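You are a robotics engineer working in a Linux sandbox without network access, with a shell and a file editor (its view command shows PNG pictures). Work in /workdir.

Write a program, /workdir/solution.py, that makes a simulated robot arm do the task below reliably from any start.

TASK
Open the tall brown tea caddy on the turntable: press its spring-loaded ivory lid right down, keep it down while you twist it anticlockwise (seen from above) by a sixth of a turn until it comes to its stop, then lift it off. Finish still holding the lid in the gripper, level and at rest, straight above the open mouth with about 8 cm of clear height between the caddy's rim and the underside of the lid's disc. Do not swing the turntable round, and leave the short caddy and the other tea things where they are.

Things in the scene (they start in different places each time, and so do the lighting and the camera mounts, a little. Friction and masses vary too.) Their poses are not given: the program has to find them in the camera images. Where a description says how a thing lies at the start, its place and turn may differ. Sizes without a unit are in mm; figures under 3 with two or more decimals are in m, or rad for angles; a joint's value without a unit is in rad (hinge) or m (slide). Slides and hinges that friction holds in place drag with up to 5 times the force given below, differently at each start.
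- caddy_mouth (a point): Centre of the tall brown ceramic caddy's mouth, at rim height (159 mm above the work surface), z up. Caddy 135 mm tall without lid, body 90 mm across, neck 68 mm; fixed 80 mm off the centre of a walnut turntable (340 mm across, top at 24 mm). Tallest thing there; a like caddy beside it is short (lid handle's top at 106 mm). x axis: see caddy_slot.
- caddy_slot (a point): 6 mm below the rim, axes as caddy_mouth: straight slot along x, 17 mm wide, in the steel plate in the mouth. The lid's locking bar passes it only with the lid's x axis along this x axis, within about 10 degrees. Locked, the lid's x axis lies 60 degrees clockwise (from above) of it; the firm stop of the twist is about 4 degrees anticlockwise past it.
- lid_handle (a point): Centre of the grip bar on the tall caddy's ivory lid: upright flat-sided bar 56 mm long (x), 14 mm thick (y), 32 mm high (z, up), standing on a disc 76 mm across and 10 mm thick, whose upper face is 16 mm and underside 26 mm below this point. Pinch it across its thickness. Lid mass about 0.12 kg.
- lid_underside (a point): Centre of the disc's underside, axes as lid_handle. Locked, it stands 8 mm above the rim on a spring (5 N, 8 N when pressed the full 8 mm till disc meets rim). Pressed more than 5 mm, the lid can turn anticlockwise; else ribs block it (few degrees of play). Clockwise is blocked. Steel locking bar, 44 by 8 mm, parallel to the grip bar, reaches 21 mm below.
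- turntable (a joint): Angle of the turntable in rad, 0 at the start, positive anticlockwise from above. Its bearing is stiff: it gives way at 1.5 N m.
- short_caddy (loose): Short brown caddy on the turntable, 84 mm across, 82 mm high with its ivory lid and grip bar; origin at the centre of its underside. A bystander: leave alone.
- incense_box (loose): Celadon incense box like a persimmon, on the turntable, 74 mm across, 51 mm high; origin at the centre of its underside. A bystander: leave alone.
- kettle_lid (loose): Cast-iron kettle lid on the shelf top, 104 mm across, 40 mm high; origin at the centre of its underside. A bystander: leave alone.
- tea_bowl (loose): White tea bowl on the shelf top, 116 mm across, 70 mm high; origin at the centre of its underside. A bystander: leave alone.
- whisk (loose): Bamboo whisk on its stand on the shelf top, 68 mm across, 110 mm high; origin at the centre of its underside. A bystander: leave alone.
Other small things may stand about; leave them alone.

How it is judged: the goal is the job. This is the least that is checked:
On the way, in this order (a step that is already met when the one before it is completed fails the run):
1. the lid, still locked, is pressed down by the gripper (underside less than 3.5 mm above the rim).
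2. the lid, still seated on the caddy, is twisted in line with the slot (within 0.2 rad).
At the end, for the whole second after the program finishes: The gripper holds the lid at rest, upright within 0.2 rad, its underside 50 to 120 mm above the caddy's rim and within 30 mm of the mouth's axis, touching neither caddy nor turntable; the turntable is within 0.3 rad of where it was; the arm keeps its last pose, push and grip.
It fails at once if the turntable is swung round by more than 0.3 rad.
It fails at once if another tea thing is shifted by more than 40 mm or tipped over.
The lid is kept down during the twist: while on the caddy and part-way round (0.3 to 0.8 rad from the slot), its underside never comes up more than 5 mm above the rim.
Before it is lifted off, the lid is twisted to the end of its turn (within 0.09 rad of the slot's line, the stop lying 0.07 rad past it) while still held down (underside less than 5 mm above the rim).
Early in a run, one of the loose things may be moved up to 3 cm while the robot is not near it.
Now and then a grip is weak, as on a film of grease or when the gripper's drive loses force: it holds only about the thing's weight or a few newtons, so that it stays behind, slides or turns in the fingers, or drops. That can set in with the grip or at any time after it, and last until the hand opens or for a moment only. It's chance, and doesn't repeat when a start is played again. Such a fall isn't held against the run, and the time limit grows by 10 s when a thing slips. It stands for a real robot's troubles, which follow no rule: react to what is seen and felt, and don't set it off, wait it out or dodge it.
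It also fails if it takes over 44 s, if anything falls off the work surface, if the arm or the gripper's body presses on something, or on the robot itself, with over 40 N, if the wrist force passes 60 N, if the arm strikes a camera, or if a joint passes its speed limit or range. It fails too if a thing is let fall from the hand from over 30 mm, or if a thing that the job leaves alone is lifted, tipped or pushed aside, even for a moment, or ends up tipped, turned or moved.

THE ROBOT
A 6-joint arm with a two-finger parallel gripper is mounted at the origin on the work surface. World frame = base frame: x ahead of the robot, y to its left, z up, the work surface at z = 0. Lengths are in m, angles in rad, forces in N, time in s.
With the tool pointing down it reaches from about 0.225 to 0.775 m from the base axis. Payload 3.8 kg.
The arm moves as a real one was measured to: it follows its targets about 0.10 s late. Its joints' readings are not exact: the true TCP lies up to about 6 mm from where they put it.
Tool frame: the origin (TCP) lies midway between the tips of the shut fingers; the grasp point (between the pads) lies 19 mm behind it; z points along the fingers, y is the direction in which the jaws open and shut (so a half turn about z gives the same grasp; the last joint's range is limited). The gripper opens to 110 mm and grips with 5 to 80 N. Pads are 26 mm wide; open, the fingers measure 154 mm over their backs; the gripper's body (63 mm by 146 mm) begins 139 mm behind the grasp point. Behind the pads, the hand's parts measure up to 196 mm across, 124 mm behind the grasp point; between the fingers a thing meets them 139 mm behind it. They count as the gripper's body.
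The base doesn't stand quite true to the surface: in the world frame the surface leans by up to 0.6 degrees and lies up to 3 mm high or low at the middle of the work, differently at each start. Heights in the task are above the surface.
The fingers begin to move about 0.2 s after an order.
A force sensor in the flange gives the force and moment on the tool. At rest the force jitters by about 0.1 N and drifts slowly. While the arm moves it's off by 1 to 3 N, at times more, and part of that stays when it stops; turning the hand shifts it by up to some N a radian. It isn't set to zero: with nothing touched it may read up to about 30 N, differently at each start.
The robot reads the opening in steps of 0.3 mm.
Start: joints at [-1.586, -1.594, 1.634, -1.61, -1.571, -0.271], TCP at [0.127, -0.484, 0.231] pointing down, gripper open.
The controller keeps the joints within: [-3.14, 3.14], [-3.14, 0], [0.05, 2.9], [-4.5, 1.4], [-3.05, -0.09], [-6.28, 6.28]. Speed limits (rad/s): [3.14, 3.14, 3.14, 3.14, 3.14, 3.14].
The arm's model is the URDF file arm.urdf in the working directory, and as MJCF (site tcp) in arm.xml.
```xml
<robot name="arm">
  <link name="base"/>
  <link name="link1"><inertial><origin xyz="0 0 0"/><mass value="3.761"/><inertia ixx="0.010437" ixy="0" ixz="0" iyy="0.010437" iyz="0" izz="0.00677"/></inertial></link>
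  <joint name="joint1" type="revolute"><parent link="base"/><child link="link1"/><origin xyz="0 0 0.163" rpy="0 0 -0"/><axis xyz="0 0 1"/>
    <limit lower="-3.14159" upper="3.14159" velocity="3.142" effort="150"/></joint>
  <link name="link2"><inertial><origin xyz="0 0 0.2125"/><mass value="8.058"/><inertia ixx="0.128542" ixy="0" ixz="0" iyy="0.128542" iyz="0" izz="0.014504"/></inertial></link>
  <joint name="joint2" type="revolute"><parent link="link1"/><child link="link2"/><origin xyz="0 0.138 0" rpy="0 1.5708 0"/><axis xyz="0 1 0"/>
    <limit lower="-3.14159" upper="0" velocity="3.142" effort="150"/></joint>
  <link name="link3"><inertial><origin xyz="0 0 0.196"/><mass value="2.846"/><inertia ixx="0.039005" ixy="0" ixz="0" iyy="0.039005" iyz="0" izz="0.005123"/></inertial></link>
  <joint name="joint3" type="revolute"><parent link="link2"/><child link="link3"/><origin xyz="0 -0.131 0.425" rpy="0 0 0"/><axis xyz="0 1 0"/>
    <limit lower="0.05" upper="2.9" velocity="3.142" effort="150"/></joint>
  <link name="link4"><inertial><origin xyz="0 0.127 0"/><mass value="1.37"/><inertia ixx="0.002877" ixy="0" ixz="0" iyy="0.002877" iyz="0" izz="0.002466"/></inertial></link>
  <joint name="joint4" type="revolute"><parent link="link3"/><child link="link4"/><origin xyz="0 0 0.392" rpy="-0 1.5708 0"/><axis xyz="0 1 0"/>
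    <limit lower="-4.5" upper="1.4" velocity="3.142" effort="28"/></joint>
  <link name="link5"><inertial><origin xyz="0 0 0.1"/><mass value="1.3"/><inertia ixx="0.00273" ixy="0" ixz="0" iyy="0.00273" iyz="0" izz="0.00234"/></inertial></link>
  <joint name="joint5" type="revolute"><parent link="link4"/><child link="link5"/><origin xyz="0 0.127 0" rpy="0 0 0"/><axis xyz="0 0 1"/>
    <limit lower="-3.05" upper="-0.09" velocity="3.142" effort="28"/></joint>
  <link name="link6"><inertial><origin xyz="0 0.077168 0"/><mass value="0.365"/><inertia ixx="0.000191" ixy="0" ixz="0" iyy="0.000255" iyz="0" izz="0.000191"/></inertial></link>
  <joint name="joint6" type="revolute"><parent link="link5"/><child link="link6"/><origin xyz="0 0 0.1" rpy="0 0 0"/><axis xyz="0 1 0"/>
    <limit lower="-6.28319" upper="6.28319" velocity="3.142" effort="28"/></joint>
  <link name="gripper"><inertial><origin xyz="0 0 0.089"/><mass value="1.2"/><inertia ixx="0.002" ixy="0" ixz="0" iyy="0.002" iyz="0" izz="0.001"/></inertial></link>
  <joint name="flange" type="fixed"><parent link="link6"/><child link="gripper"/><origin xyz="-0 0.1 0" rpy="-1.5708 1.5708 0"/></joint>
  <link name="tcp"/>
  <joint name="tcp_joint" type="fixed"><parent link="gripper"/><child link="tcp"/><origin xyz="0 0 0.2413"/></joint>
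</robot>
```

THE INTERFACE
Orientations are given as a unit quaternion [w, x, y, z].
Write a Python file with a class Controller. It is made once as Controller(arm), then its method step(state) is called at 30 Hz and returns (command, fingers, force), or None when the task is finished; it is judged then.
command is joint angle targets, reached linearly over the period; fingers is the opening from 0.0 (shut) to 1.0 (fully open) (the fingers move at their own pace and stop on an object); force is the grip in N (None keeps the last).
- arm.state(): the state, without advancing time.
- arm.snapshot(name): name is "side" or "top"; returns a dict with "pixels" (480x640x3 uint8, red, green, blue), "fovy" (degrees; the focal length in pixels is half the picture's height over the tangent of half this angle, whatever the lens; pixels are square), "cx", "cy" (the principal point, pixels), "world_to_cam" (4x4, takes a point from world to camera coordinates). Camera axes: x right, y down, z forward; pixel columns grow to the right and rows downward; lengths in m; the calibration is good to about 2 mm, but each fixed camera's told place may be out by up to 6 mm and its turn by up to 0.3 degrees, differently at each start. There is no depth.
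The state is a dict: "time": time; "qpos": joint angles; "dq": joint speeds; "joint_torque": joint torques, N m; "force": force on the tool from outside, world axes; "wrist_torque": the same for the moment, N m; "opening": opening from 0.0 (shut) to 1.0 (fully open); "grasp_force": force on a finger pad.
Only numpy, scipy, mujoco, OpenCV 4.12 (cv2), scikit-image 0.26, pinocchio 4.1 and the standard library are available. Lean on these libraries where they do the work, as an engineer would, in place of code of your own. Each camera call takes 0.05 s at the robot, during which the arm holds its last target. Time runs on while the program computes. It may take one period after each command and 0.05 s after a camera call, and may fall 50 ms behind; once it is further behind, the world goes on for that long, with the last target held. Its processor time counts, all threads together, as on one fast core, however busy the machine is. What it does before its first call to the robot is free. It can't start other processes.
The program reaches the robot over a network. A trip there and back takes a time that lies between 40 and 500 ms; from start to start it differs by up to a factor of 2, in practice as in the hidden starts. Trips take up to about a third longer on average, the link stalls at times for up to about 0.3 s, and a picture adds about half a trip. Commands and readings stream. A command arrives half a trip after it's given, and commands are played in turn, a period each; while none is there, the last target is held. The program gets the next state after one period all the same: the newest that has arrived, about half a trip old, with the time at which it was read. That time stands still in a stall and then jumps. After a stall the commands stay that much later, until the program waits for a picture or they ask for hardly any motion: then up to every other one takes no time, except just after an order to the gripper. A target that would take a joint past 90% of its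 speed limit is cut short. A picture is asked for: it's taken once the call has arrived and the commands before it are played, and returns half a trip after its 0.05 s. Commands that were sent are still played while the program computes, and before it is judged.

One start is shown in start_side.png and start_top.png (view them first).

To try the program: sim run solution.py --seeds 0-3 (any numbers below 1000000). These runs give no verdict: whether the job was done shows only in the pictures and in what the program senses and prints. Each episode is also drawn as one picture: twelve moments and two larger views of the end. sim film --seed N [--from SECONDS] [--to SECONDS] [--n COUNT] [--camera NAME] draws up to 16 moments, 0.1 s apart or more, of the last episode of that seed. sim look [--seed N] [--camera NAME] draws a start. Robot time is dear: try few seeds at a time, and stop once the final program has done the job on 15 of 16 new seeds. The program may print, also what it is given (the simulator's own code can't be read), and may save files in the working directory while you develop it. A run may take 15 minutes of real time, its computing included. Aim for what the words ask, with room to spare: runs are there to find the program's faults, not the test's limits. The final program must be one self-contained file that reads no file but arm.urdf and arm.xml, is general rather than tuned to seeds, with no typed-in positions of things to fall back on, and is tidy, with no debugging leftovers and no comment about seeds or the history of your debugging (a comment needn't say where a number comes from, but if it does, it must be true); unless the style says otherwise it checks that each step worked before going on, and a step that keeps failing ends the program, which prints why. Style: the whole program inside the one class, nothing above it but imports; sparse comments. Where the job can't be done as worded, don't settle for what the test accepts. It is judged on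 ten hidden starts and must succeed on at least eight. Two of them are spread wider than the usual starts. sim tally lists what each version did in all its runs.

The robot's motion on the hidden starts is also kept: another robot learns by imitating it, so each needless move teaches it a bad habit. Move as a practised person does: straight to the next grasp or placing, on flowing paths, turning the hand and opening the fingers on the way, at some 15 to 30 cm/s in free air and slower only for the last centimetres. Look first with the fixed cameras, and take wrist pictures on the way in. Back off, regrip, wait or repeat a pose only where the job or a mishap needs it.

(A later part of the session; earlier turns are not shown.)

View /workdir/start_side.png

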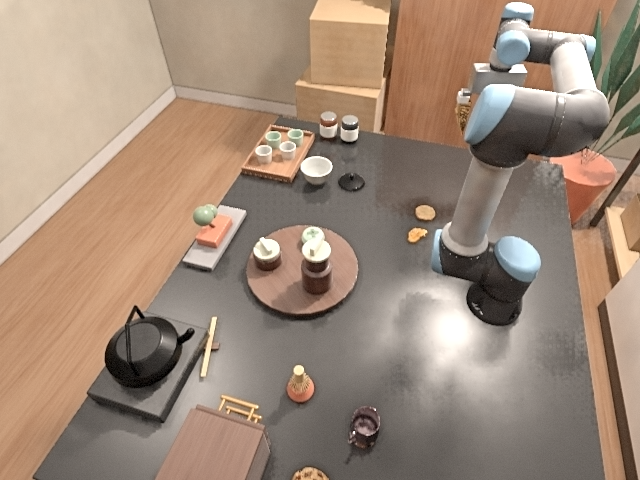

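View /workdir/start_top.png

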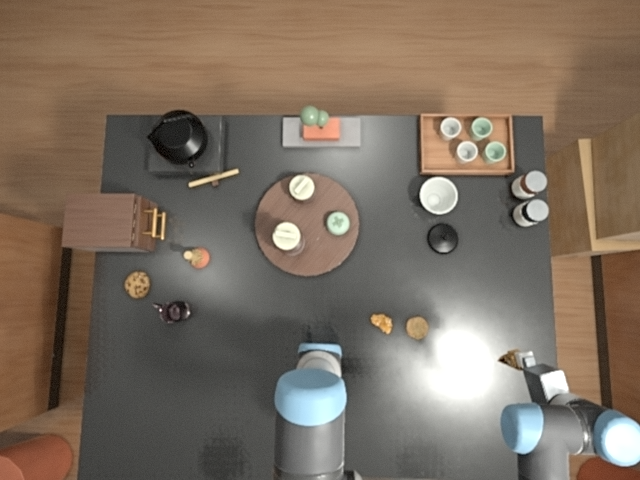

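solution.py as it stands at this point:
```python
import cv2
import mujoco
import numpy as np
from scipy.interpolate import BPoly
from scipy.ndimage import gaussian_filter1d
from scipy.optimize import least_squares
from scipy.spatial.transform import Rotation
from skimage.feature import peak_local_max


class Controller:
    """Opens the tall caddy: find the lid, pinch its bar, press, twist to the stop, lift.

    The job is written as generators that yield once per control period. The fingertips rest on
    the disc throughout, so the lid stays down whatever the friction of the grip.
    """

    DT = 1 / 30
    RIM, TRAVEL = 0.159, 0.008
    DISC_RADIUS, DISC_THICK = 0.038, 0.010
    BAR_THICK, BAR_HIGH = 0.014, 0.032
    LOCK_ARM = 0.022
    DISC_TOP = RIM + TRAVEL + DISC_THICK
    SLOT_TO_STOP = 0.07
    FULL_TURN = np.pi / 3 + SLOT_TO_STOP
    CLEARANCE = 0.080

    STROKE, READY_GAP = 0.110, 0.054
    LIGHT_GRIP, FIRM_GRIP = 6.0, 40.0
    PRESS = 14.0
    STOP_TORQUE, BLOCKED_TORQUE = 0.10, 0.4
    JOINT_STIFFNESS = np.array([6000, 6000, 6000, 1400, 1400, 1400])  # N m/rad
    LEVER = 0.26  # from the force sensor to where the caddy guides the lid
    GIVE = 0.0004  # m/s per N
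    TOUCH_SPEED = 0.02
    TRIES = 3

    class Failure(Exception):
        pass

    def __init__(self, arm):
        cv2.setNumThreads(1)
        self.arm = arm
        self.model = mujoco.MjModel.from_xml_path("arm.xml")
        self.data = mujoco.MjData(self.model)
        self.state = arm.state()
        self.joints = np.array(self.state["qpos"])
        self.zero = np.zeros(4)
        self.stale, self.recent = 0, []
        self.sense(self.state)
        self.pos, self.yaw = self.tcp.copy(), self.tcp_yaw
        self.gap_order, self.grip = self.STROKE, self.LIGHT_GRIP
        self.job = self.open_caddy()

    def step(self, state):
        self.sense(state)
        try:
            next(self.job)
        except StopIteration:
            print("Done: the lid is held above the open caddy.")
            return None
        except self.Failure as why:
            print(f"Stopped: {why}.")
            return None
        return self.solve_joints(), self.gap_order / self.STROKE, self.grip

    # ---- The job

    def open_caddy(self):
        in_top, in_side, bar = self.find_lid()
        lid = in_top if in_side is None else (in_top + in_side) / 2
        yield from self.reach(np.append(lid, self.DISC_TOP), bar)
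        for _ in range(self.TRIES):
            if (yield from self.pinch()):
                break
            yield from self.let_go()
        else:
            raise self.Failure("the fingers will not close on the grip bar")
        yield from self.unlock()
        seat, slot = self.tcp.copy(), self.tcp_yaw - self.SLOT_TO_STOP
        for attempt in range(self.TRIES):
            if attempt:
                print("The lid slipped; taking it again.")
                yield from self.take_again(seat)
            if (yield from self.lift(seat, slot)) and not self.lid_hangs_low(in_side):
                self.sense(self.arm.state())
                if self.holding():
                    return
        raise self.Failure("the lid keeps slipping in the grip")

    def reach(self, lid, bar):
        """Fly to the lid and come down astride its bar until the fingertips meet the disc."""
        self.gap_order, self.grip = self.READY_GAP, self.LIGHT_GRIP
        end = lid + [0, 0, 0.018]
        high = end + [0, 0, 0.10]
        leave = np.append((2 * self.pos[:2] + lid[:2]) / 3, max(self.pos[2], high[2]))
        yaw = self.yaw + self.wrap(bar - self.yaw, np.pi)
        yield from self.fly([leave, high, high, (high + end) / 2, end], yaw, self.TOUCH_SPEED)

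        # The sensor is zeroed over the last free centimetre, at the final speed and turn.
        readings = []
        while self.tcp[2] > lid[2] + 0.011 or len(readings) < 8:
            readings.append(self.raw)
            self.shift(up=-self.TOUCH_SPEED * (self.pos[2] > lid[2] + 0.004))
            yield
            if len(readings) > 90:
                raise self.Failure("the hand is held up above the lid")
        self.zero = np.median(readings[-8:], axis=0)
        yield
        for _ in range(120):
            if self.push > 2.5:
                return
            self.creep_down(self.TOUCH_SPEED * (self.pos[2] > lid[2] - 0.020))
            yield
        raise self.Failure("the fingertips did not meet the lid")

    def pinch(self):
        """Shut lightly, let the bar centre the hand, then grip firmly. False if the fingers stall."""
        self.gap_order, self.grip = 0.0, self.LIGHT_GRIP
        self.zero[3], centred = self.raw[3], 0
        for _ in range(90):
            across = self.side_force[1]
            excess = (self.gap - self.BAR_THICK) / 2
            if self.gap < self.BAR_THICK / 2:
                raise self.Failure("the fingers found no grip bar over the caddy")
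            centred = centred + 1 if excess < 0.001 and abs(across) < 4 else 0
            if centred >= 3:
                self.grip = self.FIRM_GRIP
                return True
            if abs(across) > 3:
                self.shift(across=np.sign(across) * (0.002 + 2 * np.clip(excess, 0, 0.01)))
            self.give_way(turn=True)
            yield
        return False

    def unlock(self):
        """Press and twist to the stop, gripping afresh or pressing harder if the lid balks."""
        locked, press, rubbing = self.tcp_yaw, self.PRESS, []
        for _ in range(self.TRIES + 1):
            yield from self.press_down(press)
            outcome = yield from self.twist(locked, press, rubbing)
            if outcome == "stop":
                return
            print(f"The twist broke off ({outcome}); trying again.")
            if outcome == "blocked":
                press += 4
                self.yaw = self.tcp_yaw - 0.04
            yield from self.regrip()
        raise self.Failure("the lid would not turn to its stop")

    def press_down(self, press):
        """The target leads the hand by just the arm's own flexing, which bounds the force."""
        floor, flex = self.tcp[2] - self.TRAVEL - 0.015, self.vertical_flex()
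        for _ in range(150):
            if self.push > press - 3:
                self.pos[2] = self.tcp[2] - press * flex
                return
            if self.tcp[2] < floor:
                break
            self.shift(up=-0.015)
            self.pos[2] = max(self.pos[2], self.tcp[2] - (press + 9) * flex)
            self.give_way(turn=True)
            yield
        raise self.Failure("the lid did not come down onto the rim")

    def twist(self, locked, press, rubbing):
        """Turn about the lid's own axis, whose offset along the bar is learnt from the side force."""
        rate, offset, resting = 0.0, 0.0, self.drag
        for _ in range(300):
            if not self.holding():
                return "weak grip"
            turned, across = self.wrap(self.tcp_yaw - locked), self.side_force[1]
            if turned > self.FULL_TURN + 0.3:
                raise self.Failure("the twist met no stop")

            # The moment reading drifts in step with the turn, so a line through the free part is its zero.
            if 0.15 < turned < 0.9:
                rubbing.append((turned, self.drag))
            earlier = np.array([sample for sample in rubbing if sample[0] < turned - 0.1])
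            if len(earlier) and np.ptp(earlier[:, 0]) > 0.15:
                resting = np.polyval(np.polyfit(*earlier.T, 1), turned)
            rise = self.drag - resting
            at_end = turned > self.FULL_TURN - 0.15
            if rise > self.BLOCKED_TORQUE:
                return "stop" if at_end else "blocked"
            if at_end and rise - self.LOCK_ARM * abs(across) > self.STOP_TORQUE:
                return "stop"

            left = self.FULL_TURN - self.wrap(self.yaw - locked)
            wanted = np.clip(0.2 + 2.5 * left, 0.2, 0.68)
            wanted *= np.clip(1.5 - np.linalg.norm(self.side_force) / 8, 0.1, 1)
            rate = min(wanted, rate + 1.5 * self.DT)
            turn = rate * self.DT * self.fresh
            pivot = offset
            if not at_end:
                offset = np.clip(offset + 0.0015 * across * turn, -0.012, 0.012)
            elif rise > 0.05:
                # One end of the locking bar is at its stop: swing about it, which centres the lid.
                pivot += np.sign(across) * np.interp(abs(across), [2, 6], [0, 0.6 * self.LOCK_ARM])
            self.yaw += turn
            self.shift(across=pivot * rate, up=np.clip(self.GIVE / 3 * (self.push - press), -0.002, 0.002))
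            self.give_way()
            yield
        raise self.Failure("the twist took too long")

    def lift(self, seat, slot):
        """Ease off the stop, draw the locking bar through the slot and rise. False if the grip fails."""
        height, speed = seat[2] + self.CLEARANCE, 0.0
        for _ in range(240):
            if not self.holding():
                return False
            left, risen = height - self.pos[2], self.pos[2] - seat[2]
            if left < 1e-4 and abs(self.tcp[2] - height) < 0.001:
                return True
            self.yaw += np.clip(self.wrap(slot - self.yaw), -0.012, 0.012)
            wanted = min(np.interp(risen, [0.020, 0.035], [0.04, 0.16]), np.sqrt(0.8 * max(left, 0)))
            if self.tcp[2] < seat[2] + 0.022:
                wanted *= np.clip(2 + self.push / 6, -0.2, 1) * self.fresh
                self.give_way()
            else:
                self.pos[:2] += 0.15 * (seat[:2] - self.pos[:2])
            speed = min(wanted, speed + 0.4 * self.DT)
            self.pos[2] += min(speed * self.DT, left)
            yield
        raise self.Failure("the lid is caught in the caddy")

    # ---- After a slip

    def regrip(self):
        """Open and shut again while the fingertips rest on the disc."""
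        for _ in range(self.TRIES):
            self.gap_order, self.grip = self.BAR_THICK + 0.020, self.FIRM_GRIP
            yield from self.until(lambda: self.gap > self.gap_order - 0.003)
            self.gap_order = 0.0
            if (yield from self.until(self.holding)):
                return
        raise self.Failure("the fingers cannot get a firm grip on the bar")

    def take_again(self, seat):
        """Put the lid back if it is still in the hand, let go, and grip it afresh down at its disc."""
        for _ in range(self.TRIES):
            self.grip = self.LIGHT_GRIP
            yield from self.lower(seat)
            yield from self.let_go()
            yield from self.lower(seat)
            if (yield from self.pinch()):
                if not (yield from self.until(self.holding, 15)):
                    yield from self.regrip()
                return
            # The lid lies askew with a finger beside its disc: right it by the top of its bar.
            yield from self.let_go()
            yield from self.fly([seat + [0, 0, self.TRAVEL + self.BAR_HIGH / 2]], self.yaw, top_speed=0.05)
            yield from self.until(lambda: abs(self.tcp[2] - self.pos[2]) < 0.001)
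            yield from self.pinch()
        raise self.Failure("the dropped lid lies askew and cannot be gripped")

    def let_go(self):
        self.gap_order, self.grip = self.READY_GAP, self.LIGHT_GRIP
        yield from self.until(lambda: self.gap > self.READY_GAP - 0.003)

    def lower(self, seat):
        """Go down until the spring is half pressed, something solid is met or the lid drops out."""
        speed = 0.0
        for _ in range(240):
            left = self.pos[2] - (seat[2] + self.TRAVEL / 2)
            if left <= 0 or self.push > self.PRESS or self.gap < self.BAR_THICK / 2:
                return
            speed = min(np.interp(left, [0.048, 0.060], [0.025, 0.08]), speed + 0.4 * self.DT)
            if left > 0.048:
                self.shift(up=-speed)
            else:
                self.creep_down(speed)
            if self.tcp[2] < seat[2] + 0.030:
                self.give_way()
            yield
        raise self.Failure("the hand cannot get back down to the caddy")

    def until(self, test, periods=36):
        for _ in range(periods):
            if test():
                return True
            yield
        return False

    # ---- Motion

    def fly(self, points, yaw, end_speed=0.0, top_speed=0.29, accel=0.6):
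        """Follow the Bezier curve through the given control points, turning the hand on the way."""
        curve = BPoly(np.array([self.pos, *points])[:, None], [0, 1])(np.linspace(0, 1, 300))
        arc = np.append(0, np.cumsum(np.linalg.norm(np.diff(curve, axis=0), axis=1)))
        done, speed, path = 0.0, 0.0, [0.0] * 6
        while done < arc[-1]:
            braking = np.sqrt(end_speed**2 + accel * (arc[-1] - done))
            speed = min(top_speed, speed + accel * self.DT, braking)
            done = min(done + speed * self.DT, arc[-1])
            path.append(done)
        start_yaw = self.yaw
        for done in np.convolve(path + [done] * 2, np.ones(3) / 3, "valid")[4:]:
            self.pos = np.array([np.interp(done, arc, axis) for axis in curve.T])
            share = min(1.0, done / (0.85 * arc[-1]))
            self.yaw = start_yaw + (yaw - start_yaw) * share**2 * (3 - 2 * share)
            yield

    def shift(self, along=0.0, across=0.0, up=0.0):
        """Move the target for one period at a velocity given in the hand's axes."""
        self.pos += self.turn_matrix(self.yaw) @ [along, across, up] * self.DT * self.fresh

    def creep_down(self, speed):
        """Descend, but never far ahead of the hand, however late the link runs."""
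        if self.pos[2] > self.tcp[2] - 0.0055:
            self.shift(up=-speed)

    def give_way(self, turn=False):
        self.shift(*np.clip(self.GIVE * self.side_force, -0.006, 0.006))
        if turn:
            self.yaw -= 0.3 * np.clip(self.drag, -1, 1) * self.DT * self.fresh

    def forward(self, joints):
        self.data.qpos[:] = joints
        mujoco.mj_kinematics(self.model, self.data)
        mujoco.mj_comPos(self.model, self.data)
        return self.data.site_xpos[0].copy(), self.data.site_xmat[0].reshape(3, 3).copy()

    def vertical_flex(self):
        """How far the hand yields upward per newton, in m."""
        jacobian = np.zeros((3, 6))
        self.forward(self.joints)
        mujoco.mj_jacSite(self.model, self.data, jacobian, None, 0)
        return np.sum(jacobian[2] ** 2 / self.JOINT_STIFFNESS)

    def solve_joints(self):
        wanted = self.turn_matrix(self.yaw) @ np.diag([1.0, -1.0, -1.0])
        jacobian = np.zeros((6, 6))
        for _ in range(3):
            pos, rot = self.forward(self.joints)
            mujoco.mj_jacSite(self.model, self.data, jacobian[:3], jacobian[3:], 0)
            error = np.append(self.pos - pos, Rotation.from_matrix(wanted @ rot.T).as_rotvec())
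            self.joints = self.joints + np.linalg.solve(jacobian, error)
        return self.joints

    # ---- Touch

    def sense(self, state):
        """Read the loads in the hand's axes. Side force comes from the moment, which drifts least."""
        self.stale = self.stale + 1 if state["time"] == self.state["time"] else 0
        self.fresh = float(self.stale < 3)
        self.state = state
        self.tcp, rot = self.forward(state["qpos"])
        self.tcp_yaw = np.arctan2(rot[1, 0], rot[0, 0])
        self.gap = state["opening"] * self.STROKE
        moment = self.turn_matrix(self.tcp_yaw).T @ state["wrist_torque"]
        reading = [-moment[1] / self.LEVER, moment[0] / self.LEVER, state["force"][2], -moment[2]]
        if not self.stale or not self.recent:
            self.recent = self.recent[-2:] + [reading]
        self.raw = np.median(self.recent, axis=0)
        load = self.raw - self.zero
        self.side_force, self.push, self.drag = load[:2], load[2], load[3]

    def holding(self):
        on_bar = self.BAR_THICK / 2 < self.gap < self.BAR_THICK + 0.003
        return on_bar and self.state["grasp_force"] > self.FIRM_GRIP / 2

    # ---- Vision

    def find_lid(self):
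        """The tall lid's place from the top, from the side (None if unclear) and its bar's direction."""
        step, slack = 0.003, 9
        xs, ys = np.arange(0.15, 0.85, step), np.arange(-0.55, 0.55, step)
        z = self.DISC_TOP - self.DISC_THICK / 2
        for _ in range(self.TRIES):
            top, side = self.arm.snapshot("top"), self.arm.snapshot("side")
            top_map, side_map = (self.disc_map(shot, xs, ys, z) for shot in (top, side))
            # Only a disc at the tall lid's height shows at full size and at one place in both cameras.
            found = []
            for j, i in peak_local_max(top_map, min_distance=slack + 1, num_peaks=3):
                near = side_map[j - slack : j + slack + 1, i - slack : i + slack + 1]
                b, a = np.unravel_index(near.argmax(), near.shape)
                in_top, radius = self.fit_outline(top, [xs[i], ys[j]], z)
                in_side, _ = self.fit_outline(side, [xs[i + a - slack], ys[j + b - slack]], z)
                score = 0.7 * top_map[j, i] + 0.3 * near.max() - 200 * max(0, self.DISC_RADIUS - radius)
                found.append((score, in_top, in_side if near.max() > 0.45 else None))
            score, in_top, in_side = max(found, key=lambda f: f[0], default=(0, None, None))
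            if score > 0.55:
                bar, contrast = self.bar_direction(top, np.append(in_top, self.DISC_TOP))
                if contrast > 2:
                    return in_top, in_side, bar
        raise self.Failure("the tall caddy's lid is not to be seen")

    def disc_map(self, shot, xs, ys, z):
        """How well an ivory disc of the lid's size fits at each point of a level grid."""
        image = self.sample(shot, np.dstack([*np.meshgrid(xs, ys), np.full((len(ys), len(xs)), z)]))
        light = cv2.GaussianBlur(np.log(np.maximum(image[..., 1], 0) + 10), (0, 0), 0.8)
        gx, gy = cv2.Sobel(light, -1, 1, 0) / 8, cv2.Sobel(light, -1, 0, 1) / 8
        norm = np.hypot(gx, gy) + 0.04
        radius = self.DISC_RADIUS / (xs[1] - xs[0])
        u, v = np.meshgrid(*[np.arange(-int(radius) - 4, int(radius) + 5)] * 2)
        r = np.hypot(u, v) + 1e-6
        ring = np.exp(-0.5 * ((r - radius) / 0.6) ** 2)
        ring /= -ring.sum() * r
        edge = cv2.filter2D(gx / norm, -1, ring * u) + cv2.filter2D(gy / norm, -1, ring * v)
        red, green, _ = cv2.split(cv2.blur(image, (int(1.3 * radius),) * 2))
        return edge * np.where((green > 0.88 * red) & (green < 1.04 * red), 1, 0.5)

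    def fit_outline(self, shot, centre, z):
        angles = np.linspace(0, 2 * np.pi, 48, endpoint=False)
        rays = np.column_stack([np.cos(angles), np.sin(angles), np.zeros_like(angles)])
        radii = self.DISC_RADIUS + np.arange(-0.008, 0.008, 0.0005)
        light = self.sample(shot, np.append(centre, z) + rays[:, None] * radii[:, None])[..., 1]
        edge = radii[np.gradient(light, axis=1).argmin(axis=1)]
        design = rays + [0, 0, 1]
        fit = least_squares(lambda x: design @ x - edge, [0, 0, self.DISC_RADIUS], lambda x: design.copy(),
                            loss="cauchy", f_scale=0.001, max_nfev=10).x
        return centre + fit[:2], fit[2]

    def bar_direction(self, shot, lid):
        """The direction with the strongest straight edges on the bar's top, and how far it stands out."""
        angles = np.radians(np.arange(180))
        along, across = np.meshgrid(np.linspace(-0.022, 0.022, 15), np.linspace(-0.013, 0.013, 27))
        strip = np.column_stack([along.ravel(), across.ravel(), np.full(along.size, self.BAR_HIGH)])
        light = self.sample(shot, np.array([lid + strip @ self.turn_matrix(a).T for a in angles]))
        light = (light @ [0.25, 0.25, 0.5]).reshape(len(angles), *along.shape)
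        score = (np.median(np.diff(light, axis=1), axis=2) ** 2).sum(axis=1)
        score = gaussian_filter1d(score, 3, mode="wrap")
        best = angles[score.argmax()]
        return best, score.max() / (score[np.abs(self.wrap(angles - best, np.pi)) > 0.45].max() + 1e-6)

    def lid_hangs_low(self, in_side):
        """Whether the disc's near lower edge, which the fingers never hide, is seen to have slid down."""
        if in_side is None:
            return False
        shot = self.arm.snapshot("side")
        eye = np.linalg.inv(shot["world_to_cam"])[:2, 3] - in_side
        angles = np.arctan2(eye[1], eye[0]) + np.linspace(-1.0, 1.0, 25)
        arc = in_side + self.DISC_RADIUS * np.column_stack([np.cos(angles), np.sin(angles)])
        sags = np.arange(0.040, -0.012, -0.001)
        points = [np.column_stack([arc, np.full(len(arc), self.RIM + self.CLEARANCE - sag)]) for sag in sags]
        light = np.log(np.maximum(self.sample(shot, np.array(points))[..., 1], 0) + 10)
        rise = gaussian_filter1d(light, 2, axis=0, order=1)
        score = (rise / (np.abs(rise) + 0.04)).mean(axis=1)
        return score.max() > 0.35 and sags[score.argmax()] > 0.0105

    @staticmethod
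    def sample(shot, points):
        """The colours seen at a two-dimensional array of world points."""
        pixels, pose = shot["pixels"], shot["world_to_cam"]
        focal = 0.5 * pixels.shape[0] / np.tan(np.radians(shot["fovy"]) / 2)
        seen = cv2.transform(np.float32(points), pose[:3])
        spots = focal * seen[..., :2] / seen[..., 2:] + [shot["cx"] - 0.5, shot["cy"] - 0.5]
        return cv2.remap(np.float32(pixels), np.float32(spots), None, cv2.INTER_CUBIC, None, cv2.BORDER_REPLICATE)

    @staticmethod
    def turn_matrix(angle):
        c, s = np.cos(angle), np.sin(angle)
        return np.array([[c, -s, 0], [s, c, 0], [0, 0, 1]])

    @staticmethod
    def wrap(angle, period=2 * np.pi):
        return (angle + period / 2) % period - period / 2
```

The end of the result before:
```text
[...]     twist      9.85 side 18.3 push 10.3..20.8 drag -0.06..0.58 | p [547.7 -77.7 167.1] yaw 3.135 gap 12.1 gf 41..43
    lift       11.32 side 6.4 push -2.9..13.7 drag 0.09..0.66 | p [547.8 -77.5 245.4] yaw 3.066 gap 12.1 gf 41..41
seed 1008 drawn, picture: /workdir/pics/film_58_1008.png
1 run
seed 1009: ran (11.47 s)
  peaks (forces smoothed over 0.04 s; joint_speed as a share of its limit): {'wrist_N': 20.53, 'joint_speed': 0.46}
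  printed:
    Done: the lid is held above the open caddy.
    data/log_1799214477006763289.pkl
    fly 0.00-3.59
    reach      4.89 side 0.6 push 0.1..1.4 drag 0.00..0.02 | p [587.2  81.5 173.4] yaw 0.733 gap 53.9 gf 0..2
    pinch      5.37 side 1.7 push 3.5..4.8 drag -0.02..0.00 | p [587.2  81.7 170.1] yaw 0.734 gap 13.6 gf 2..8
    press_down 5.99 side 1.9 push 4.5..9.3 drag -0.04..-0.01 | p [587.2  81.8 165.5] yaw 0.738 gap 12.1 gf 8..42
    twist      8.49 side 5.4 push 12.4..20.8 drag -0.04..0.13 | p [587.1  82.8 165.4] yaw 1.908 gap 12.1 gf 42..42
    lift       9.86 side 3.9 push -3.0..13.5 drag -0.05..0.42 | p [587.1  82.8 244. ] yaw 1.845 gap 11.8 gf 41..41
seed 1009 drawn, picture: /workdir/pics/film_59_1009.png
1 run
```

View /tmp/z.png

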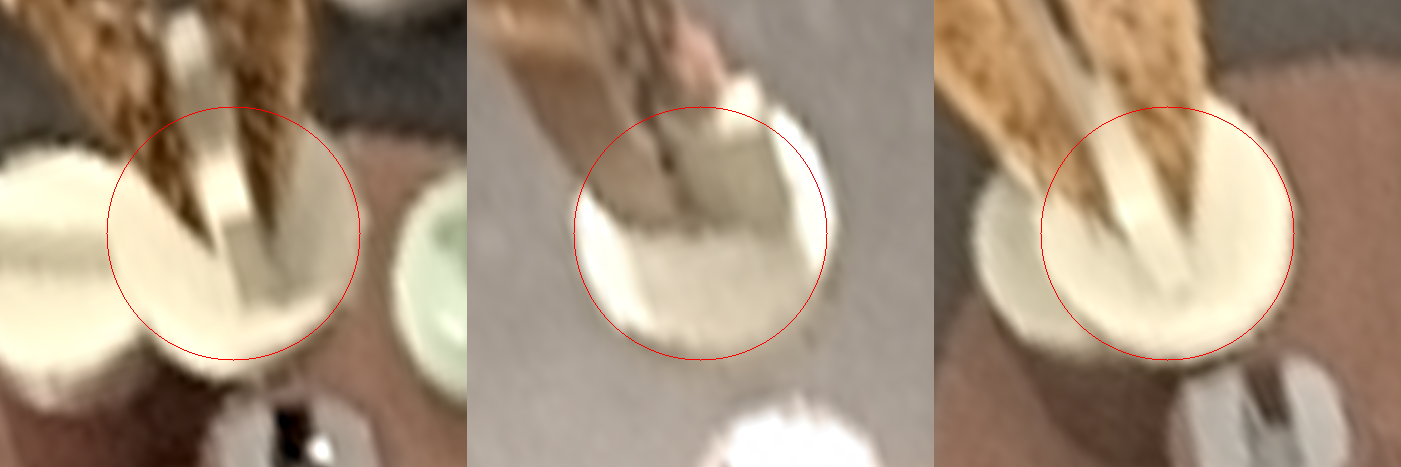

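```bash
cd /workdir; python dev/plot.py data/log_1799214460251537695.pkl; python - <<'E'
import cv2,glob,numpy as np
T=[]
for s,(x,y) in {1013:(312,200),1008:(295,175)}.items():
  for f in sorted(glob.glob(f'pics/film_*_{s}.png')):
    e=cv2.imread(f)[675:,600:][y-45:y+30,x-30:x+30]
    T.append(cv2.resize(e,None,fx=7,fy=7,interpolation=cv2.INTER_CUBIC))
cv2.imwrite('/tmp/z.png',np.hstack(T))
E
```

View /tmp/p.png

View /tmp/z.png

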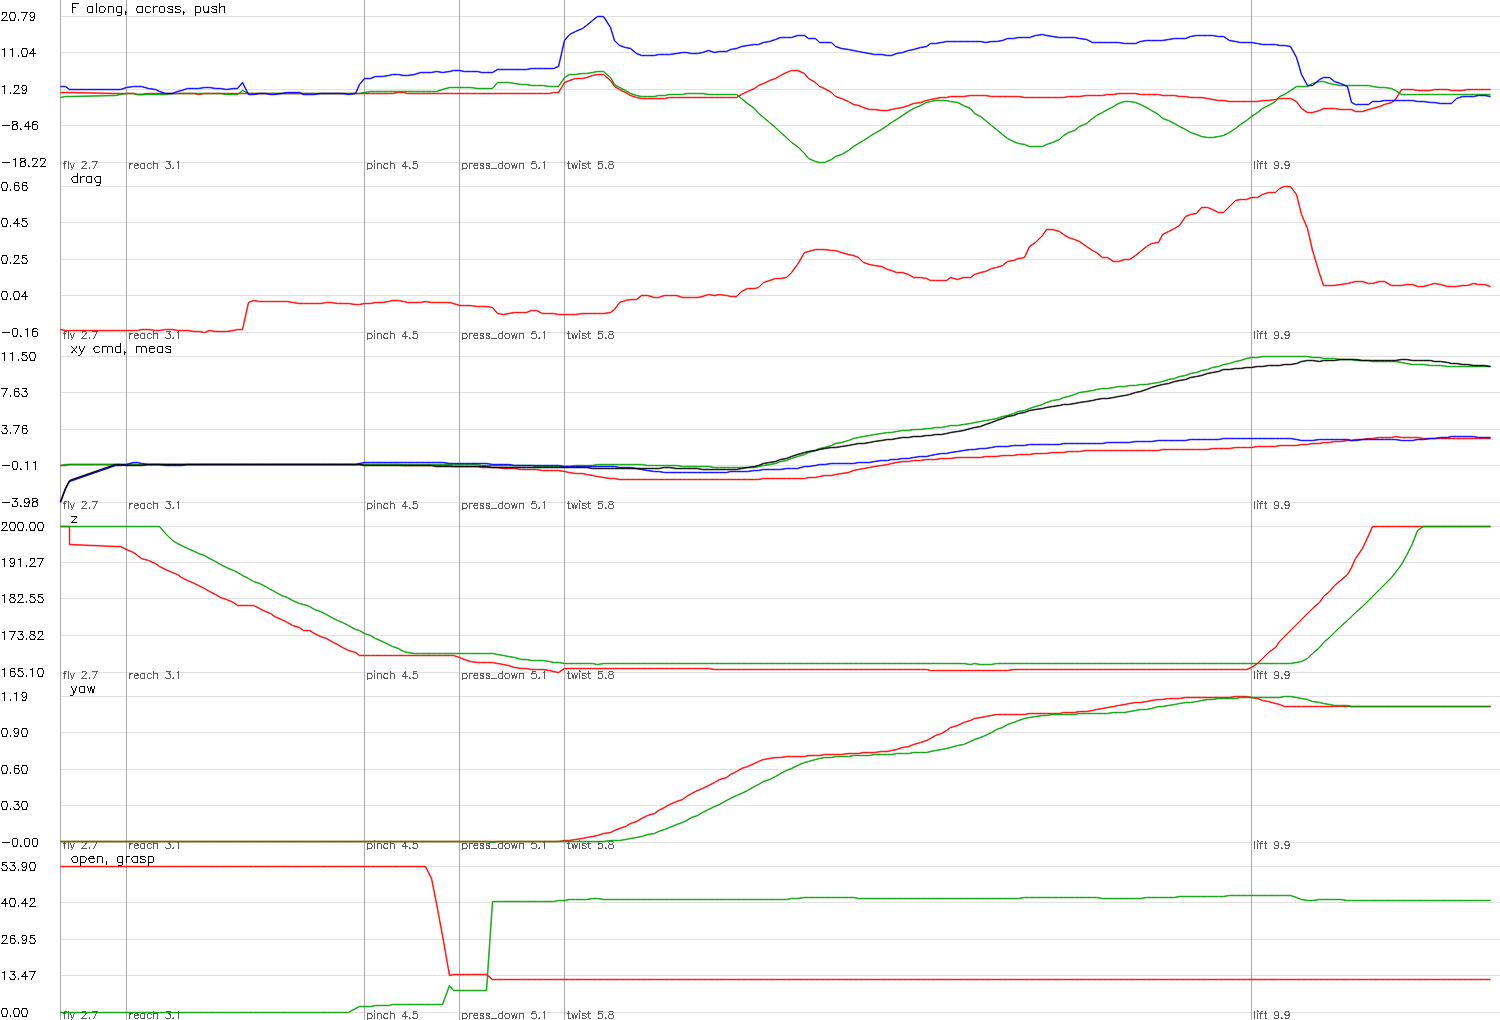

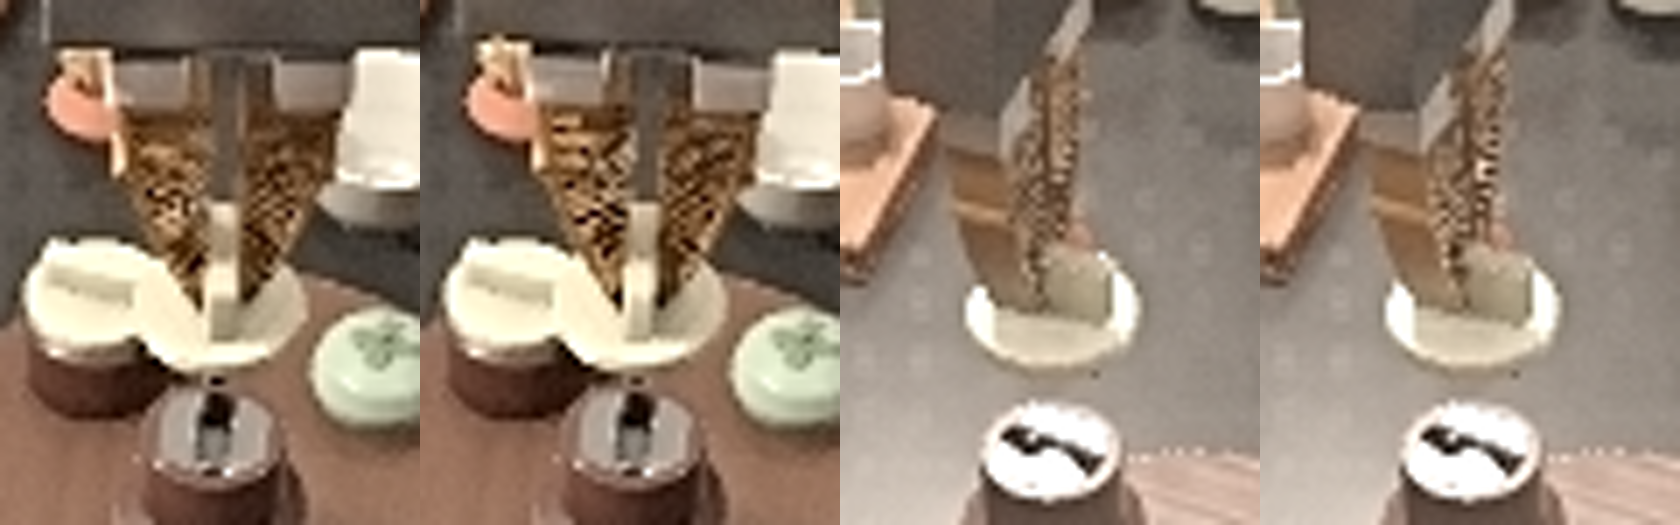

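```bash
cd /workdir; cat > dev/tw.py <<'E'
import numpy as np
def run(e,D,top,k,tb,up,lo,sl,x0=0,G=.4):
    dt=1/30; Y=[0.]*D; TH=[0.]*D; rate=off=0; R=[];F=[]; y=th=0
    for i in range(400):
        t=TH[-D]; x=x0+e*t-Y[-D]; f=7*np.sign(x)*max(0,abs(x)-2.3)
        if t>.97: break
        w=np.clip(.2+2.5*(1.117-th),.2,top)*np.clip(sl[0]-abs(f)/sl[1],lo,1)
        rate=min(w,rate+(1.5 if th<.15 else up)*dt)
        off=np.clip(off+k*f*dt*(1 if tb else rate),-14,14)
        th+=rate*dt; y+=(off*rate+np.clip(G*f,-8,8))*dt; Y.append(y);TH.append(th);R.append(rate);F.append(abs(f))
    return max(F),i*dt,np.abs(np.diff(R)).sum()-top,F[-1]
for p in [(.68,1.5,0,1.5,.1,(1.5,8)),(.55,.8,1,.3,.3,(1.3,10)),(.55,1.2,1,.3,.3,(1.3,10)),(.5,1.2,1,.2,.4,(1.2,10)),(.5,1.6,1,.2,.4,(1.2,8)),(.55,1.6,1,.2,.35,(1.15,8)),(.55,2.2,1,.2,.35,(1.15,8))]:
    print(p)
    for D in (7,10): print('  ',*['e%d: %4.1fN %.1fs %.1f end%4.1f |'%(e,*run(e,D,*p,x0=1)) for e in (2,5,8,11,14)])
E
python dev/tw.py
```

```text
(0.68, 1.5, 0, 1.5, 0.1, (1.5, 8))
   e2:  3.5N 1.9s 0.3 end 3.5 | e5:  8.5N 2.1s 1.0 end 2.1 | e8: 12.7N 2.6s 1.9 end 3.1 | e11: 16.5N 2.9s 2.9 end 8.7 | e14: 20.0N 3.5s 3.5 end 2.2 |
   e2:  4.1N 2.0s 0.4 end 4.1 | e5: 10.8N 2.4s 1.5 end 0.0 | e8: 16.5N 2.6s 1.8 end11.2 | e11: 21.7N 3.3s 2.3 end 0.0 | e14: 26.7N 3.5s 2.6 end 0.2 |
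(0.55, 0.8, 1, 0.3, 0.3, (1.3, 10))
   e2:  2.9N 2.1s 0.1 end 2.9 | e5:  7.0N 2.4s 0.6 end 1.3 | e8: 10.5N 2.8s 0.9 end 2.7 | e11: 13.7N 2.9s 0.8 end 3.0 | e14: 16.7N 3.1s 0.9 end 2.8 |
   e2:  3.6N 2.2s 0.2 end 3.6 | e5:  8.9N 2.7s 0.7 end 0.0 | e8: 13.6N 3.1s 1.0 end 0.0 | e11: 17.9N 3.1s 1.0 end 3.2 | e14: 22.1N 3.2s 1.1 end 5.6 |
(0.55, 1.2, 1, 0.3, 0.3, (1.3, 10))
   e2:  2.8N 2.1s 0.1 end 2.8 | e5:  6.9N 2.4s 0.6 end 0.0 | e8: 10.4N 2.8s 0.9 end 1.0 | e11: 13.6N 2.9s 0.9 end 1.1 | e14: 16.7N 2.9s 0.9 end 1.3 |
   e2:  3.6N 2.2s 0.2 end 3.6 | e5:  8.8N 2.7s 0.8 end 0.0 | e8: 13.5N 3.0s 1.0 end 0.0 | e11: 17.8N 3.1s 1.0 end 0.0 | e14: 22.0N 3.2s 1.0 end 0.0 |
(0.5, 1.2, 1, 0.2, 0.4, (1.2, 10))
   e2:  2.6N 2.3s 0.1 end 2.4 | e5:  6.2N 2.6s 0.5 end 0.2 | e8:  9.3N 3.0s 0.7 end 0.8 | e11: 12.2N 3.0s 0.7 end 0.9 | e14: 14.9N 3.1s 0.7 end 0.9 |
   e2:  3.3N 2.4s 0.2 end 3.3 | e5:  7.9N 3.0s 0.7 end 0.0 | e8: 12.1N 3.2s 0.7 end 0.0 | e11: 16.0N 3.3s 0.8 end 0.0 | e14: 19.8N 3.3s 0.8 end 0.0 |
(0.5, 1.6, 1, 0.2, 0.4, (1.2, 8))
   e2:  2.5N 2.3s 0.1 end 2.2 | e5:  6.0N 2.8s 0.6 end 0.0 | e8:  9.0N 3.0s 0.7 end 0.0 | e11: 11.7N 3.1s 0.7 end 0.3 | e14: 14.3N 3.1s 0.7 end 0.1 |
   e2:  3.2N 2.4s 0.2 end 3.2 | e5:  7.7N 3.1s 0.7 end 0.0 | e8: 11.8N 3.2s 0.7 end 0.0 | e11: 15.5N 3.3s 0.8 end 0.0 | e14: 19.2N 3.3s 0.8 end 0.0 |
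(0.55, 1.6, 1, 0.2, 0.35, (1.15, 8))
   e2:  2.7N 2.2s 0.2 end 2.5 | e5:  6.4N 2.8s 0.7 end 0.0 | e8:  9.5N 3.0s 0.8 end 0.0 | e11: 12.4N 3.1s 0.8 end 0.4 | e14: 15.3N 3.1s 0.8 end 0.3 |
   e2:  3.5N 2.3s 0.3 end 3.5 | e5:  8.3N 3.1s 0.7 end 0.0 | e8: 12.6N 3.2s 0.8 end 0.0 | e11: 16.7N 3.3s 0.8 end 0.0 | e14: 20.7N 3.3s 0.8 end 0.0 |
(0.55, 2.2, 1, 0.2, 0.35, (1.15, 8))
   e2:  2.7N 2.2s 0.2 end 2.4 | e5:  6.3N 2.8s 0.7 end 0.0 | e8:  9.5N 3.0s 0.8 end 0.0 | e11: 12.4N 3.1s 0.8 end 0.0 | e14: 15.2N 3.1s 0.8 end 0.0 |
   e2:  3.5N 2.3s 0.3 end 3.4 | e5:  8.2N 3.1s 0.7 end 0.0 | e8: 12.6N 3.2s 0.8 end 0.0 | e11: 16.6N 3.3s 0.8 end 0.0 | e14: 20.6N 3.3s 0.8 end 0.0 |
```

```bash
cd /workdir; python - <<'E'
s=open('solution.py').read()
a=s.index("            # The moment reading drifts"); b=s.index("            elif rise > 0.05")
s=s[:a]+'''            # The moment reading drifts in step with the turn, so a line through the free part is its zero.
            if 0.1 < turned < 0.9 and abs(across) < 6:
                rubbing.append((turned, self.drag))
            earlier = np.array([sample for sample in rubbing if sample[0] < turned - 0.1])
            if len(earlier) and np.ptp(earlier[:, 0]) > 0.15:
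                resting = np.polyval(np.polyfit(*earlier.T, 1), turned)
            rise = self.drag - resting
            couple = rise - self.LOCK_ARM * abs(across)  # the part that no single contact explains
            at_end = turned > self.FULL_TURN - 0.15
            if couple > (self.STOP_TORQUE if at_end else self.BLOCKED_TORQUE):
                return "stop" if at_end else "blocked"

            left = self.FULL_TURN - self.wrap(self.yaw - locked)
            wanted = np.clip(0.2 + 2.5 * left, 0.2, 0.52)
            wanted *= np.clip(1.25 - np.linalg.norm(self.side_force) / 10, 0.35, 1)
            rate = min(wanted, rate + (1.5 if turned < 0.1 else 0.3) * self.DT)
            pivot = offset
            if turned > 0.1 and not at_end:
                offset = np.clip(offset + 0.0012 * across * self.DT * self.fresh, -0.014, 0.014)
'''+s[b:]
s=s.replace("            elif rise > 0.05:","            elif at_end and rise > 0.05:").replace("self.yaw += turn\n","self.yaw += rate * self.DT * self.fresh\n").replace("0.10, 0.4","0.10, 0.35").replace("-0.006, 0.006","-0.008, 0.008")
open('solution.py','w').write(s)
E
cat solution.py dev/wrap.py > dev.py; sim run dev.py --seeds 9; sim run dev.py --seeds 1008; python dev/plot.py
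```

View /tmp/p.png

```text
seed 9: ran (12.13 s)
  peaks (forces smoothed over 0.04 s; joint_speed as a share of its limit): {'wrist_N': 18.1, 'joint_speed': 0.5}
  printed:
    Done: the lid is held above the open caddy.
    data/log_1799214558583921167.pkl
    fly 0.00-3.23
    reach      4.61 side 0.2 push -0.1..0.6 drag -0.00..-0.00 | p [518.8  10.8 172.2] yaw 0.663 gap 53.9 gf 0..2
    pinch      5.11 side 1.9 push 4.3..5.4 drag 0.00..0.02 | p [519.   10.6 168.9] yaw 0.663 gap 13.6 gf 2..8
    press_down 5.88 side 3.0 push 5.0..9.1 drag -0.03..0.02 | p [519.4  10.2 164.5] yaw 0.664 gap 11.8 gf 8..41
    twist      9.28 side 8.3 push 11.4..17.0 drag -0.03..0.44 | p [512.8  10.5 164.5] yaw 1.850 gap 12.1 gf 42..42
    lift       10.64 side 3.0 push -2.1..13.7 drag 0.15..0.73 | p [512.7  10.5 243.1] yaw 1.786 gap 11.8 gf 41..41
seed 9 drawn, picture: /workdir/pics/film_60_9.png
1 run
seed 1008: ran (12.18 s)
  peaks (forces smoothed over 0.04 s; joint_speed as a share of its limit): {'wrist_N': 21.98, 'joint_speed': 0.21}
  printed:
    Done: the lid is held above the open caddy.
    data/log_1799214576786640537.pkl
    fly 0.00-3.08
    reach      4.52 side 0.1 push -0.2..2.5 drag -0.01..0.00 | p [545.1 -88.  175. ] yaw 1.955 gap 53.9 gf 0..2
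    pinch      5.08 side 1.7 push 4.1..6.2 drag -0.00..0.02 | p [545.1 -88.2 169.5] yaw 1.954 gap 13.9 gf 2..8
    press_down 5.72 side 3.1 push 5.8..7.2 drag -0.06..-0.01 | p [544.8 -88.3 167.3] yaw 1.956 gap 12.1 gf 8..41
    twist      9.22 side 13.6 push 10.2..20.8 drag -0.06..0.44 | p [547.7 -80.  167. ] yaw 3.057 gap 12.1 gf 41..42
    lift       10.68 side 10.5 push -2.5..17.1 drag 0.06..0.50 | p [547.8 -79.3 245.4] yaw 2.995 gap 12.1 gf 41..41
seed 1008 drawn, picture: /workdir/pics/film_61_1008.png
1 run
```

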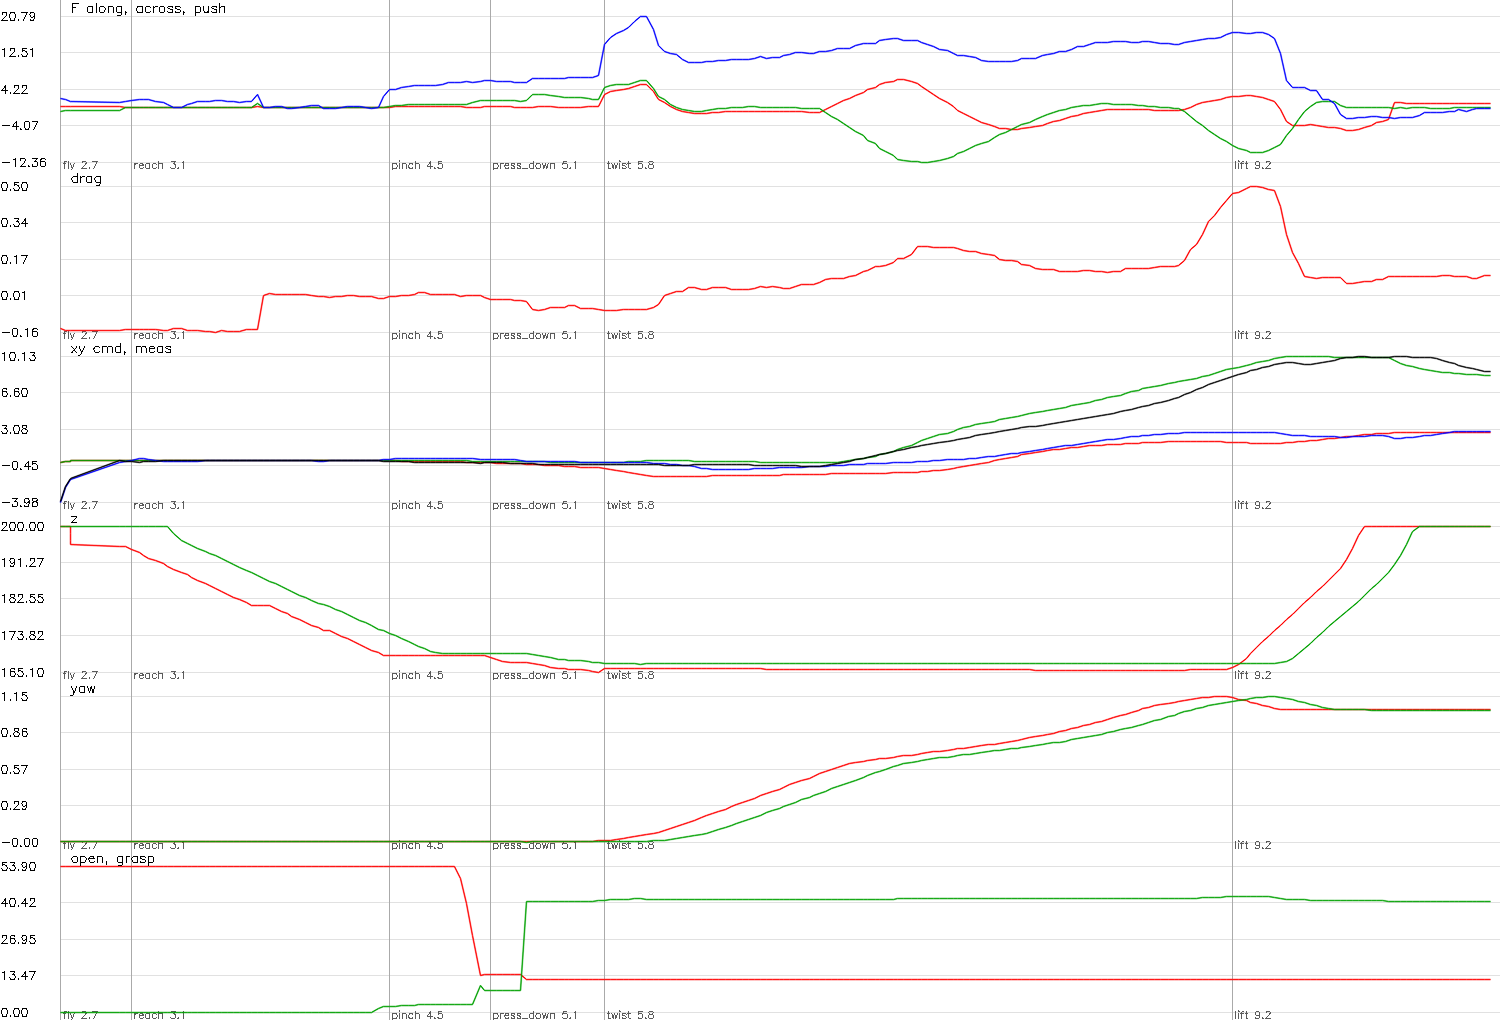

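```bash
cd /workdir; python - <<'E'
s=open('solution.py').read()
s=s.replace('''            couple = rise - self.LOCK_ARM * abs(across)  # the part that no single contact explains
''','''            # The firm stop holds both ends of the locking bar: a moment that no side force explains.
            couple = rise - self.LOCK_ARM * abs(across) - offset * across
''')
open('solution.py','w').write(s)
E
cat solution.py dev/wrap.py > dev.py; sim run dev.py --seeds 1008 | grep -e twist -e lift -e Done -e Stop
```

```bash
cd /workdir; for r in 2000-2003 2004-2007; do sim run solution.py --seeds $r | grep -v -e drawn -e printed: | sed 's/peaks (forces.*limit)://'; done
```

```text
    Done: the lid is held above the open caddy.
    twist      9.75 side 13.6 push 10.2..20.8 drag -0.06..0.50 | p [547.7 -77.6 167.1] yaw 3.122 gap 12.1 gf 41..42
    lift       11.22 side 7.2 push -2.7..12.0 drag 0.09..0.63 | p [547.9 -77.5 245.5] yaw 3.054 gap 12.1 gf 41..41
```

```text
seed 2000: ran (12.21 s)
   {'wrist_N': 18.26, 'joint_speed': 0.27}
    Done: the lid is held above the open caddy.
seed 2001: ran (13.37 s)
   {'wrist_N': 15.15, 'joint_speed': 0.21}
    The twist broke off (weak grip); trying again.
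    Done: the lid is held above the open caddy.
seed 2002: ran (10.99 s)
   {'wrist_N': 21.62, 'joint_speed': 0.54}
    Done: the lid is held above the open caddy.
seed 2003: ran (12.44 s)
   {'wrist_N': 15.1, 'joint_speed': 0.22}
    Done: the lid is held above the open caddy.
4 run
seed 2004: ran (11.63 s)
   {'wrist_N': 21.18, 'joint_speed': 0.24}
    Done: the lid is held above the open caddy.
seed 2005: ran (11.59 s)
   {'wrist_N': 20.87, 'joint_speed': 0.32}
    Done: the lid is held above the open caddy.
seed 2006: ran (12.88 s)
   {'wrist_N': 22.54, 'joint_speed': 0.44}
    Done: the lid is held above the open caddy.
seed 2007: ran (11.49 s)
   {'wrist_N': 22.9, 'joint_speed': 0.21}
    Done: the lid is held above the open caddy.
4 run
```

```bash
cd /workdir; for r in 2008-2011 2012-2015; do sim run solution.py --seeds $r | grep -v -e drawn -e printed: | sed 's/peaks (forces.*limit)://'; done
python - <<'E'
import cv2,glob,numpy as np
T=[]
for s in range(2000,2016):
    im=cv2.imread(sorted(glob.glob(f'pics/film_*_{s}.png'))[-1]); 
    e=im[675:,600:][120:320,190:400]; b=cv2.resize(im[:225,:300],(600,450),interpolation=cv2.INTER_CUBIC)[120:320,190:400]
    t=np.hstack([b,e]); cv2.putText(t,str(s),(2,14),0,.5,(0,255,255)); T.append(t)
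cv2.imwrite('/tmp/all.png',np.vstack([np.hstack(T[i:i+4]) for i in range(0,16,4)]))
E
mv dev.py data dev/; rm -rf __pycache__; sim tally solution.py | tail -3; grep -n -i -e dbg -e pickle -e seed solution.py; grep -n print solution.py
```

View /tmp/all.png

```text
seed 2008: ran (15.06 s)
   {'wrist_N': 15.37, 'joint_speed': 0.23}
    The lid slipped; taking it again.
    Done: the lid is held above the open caddy.
seed 2009: ran (12.01 s)
   {'wrist_N': 20.13, 'joint_speed': 0.29}
    Done: the lid is held above the open caddy.
seed 2010: ran (12.97 s)
   {'wrist_N': 20.01, 'joint_speed': 0.48}
    Done: the lid is held above the open caddy.
seed 2011: ran (13.53 s)
   {'wrist_N': 14.72, 'joint_speed': 0.54}
    The twist broke off (weak grip); trying again.
    Done: the lid is held above the open caddy.
4 run
seed 2012: ran (11.88 s)
   {'wrist_N': 19.32, 'joint_speed': 0.46}
    Done: the lid is held above the open caddy.
seed 2013: ran (12.33 s)
   {'wrist_N': 19.57, 'joint_speed': 0.23}
    Done: the lid is held above the open caddy.
seed 2014: ran (13.97 s)
   {'wrist_N': 18.02, 'joint_speed': 0.24}
    The twist broke off (weak grip); trying again.
    Done: the lid is held above the open caddy.
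seed 2015: ran (12.31 s)
   {'wrist_N': 23.11, 'joint_speed': 0.22}
    Done: the lid is held above the open caddy.
4 run
version 20, dev.py: 2 runs, on seeds 9,1008; peak wrist force 22 N, highest fall 0 mm, largest shift of a thing to be left alone 0 mm
version 21, dev.py: 1 runs, on seeds 1008; peak wrist force 22 N, highest fall 0 mm, largest shift of a thing to be left alone 0 mm
version 22, solution.py as it stands: 16 runs, on seeds 2000-2015; peak wrist force 23 N, highest fall 0 mm, largest shift of a thing to be left alone 0 mm
60:            print("Done: the lid is held above the open caddy.")
63:            print(f"Stopped: {why}.")
83:                print("The lid slipped; taking it again.")
144:            print(f"The twist broke off ({outcome}); trying again.")
```

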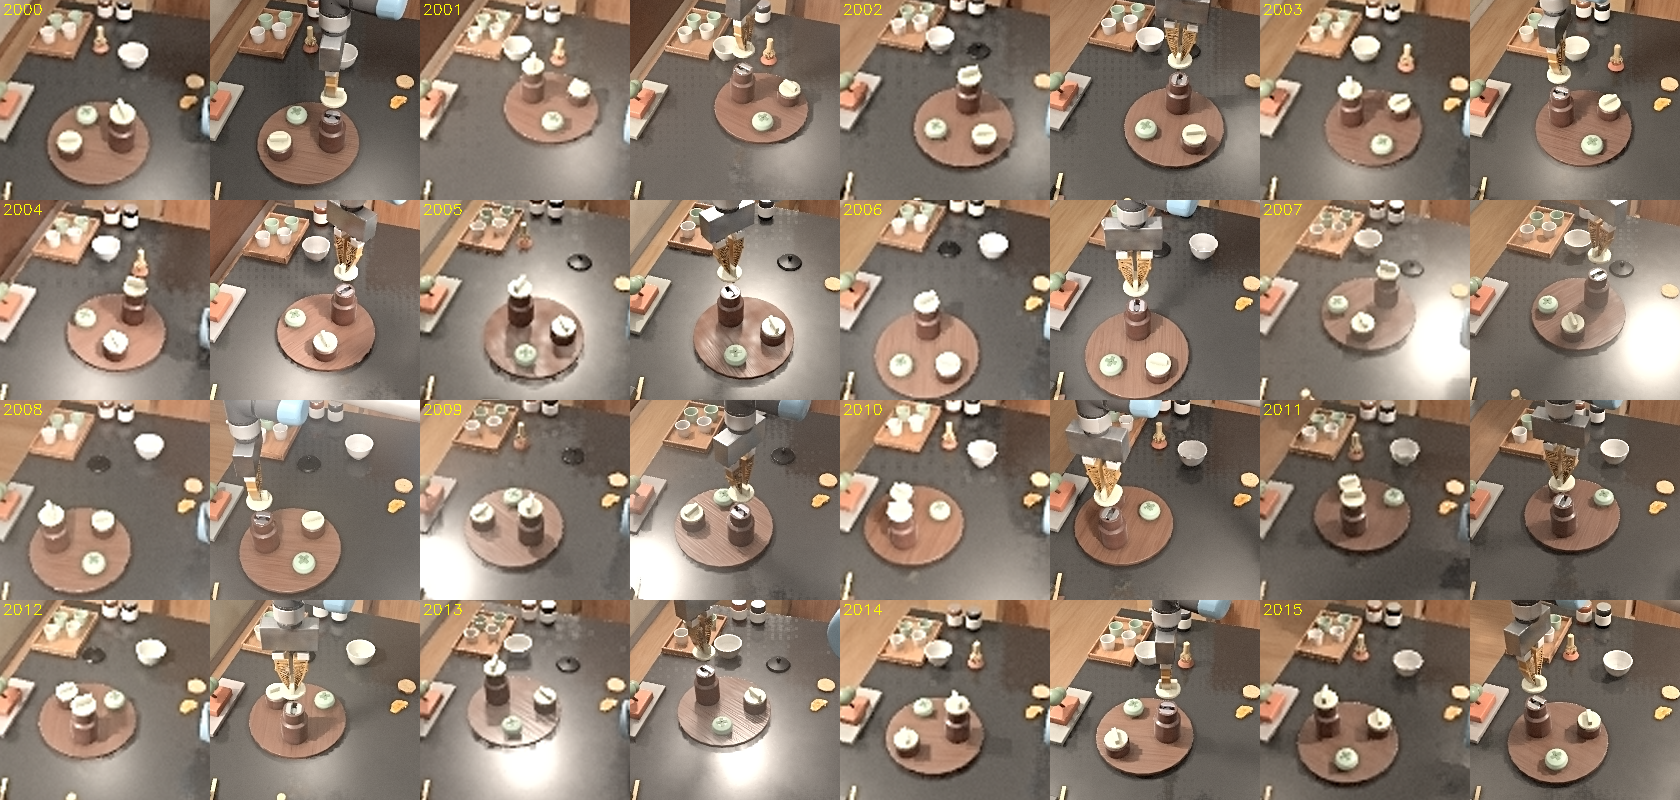

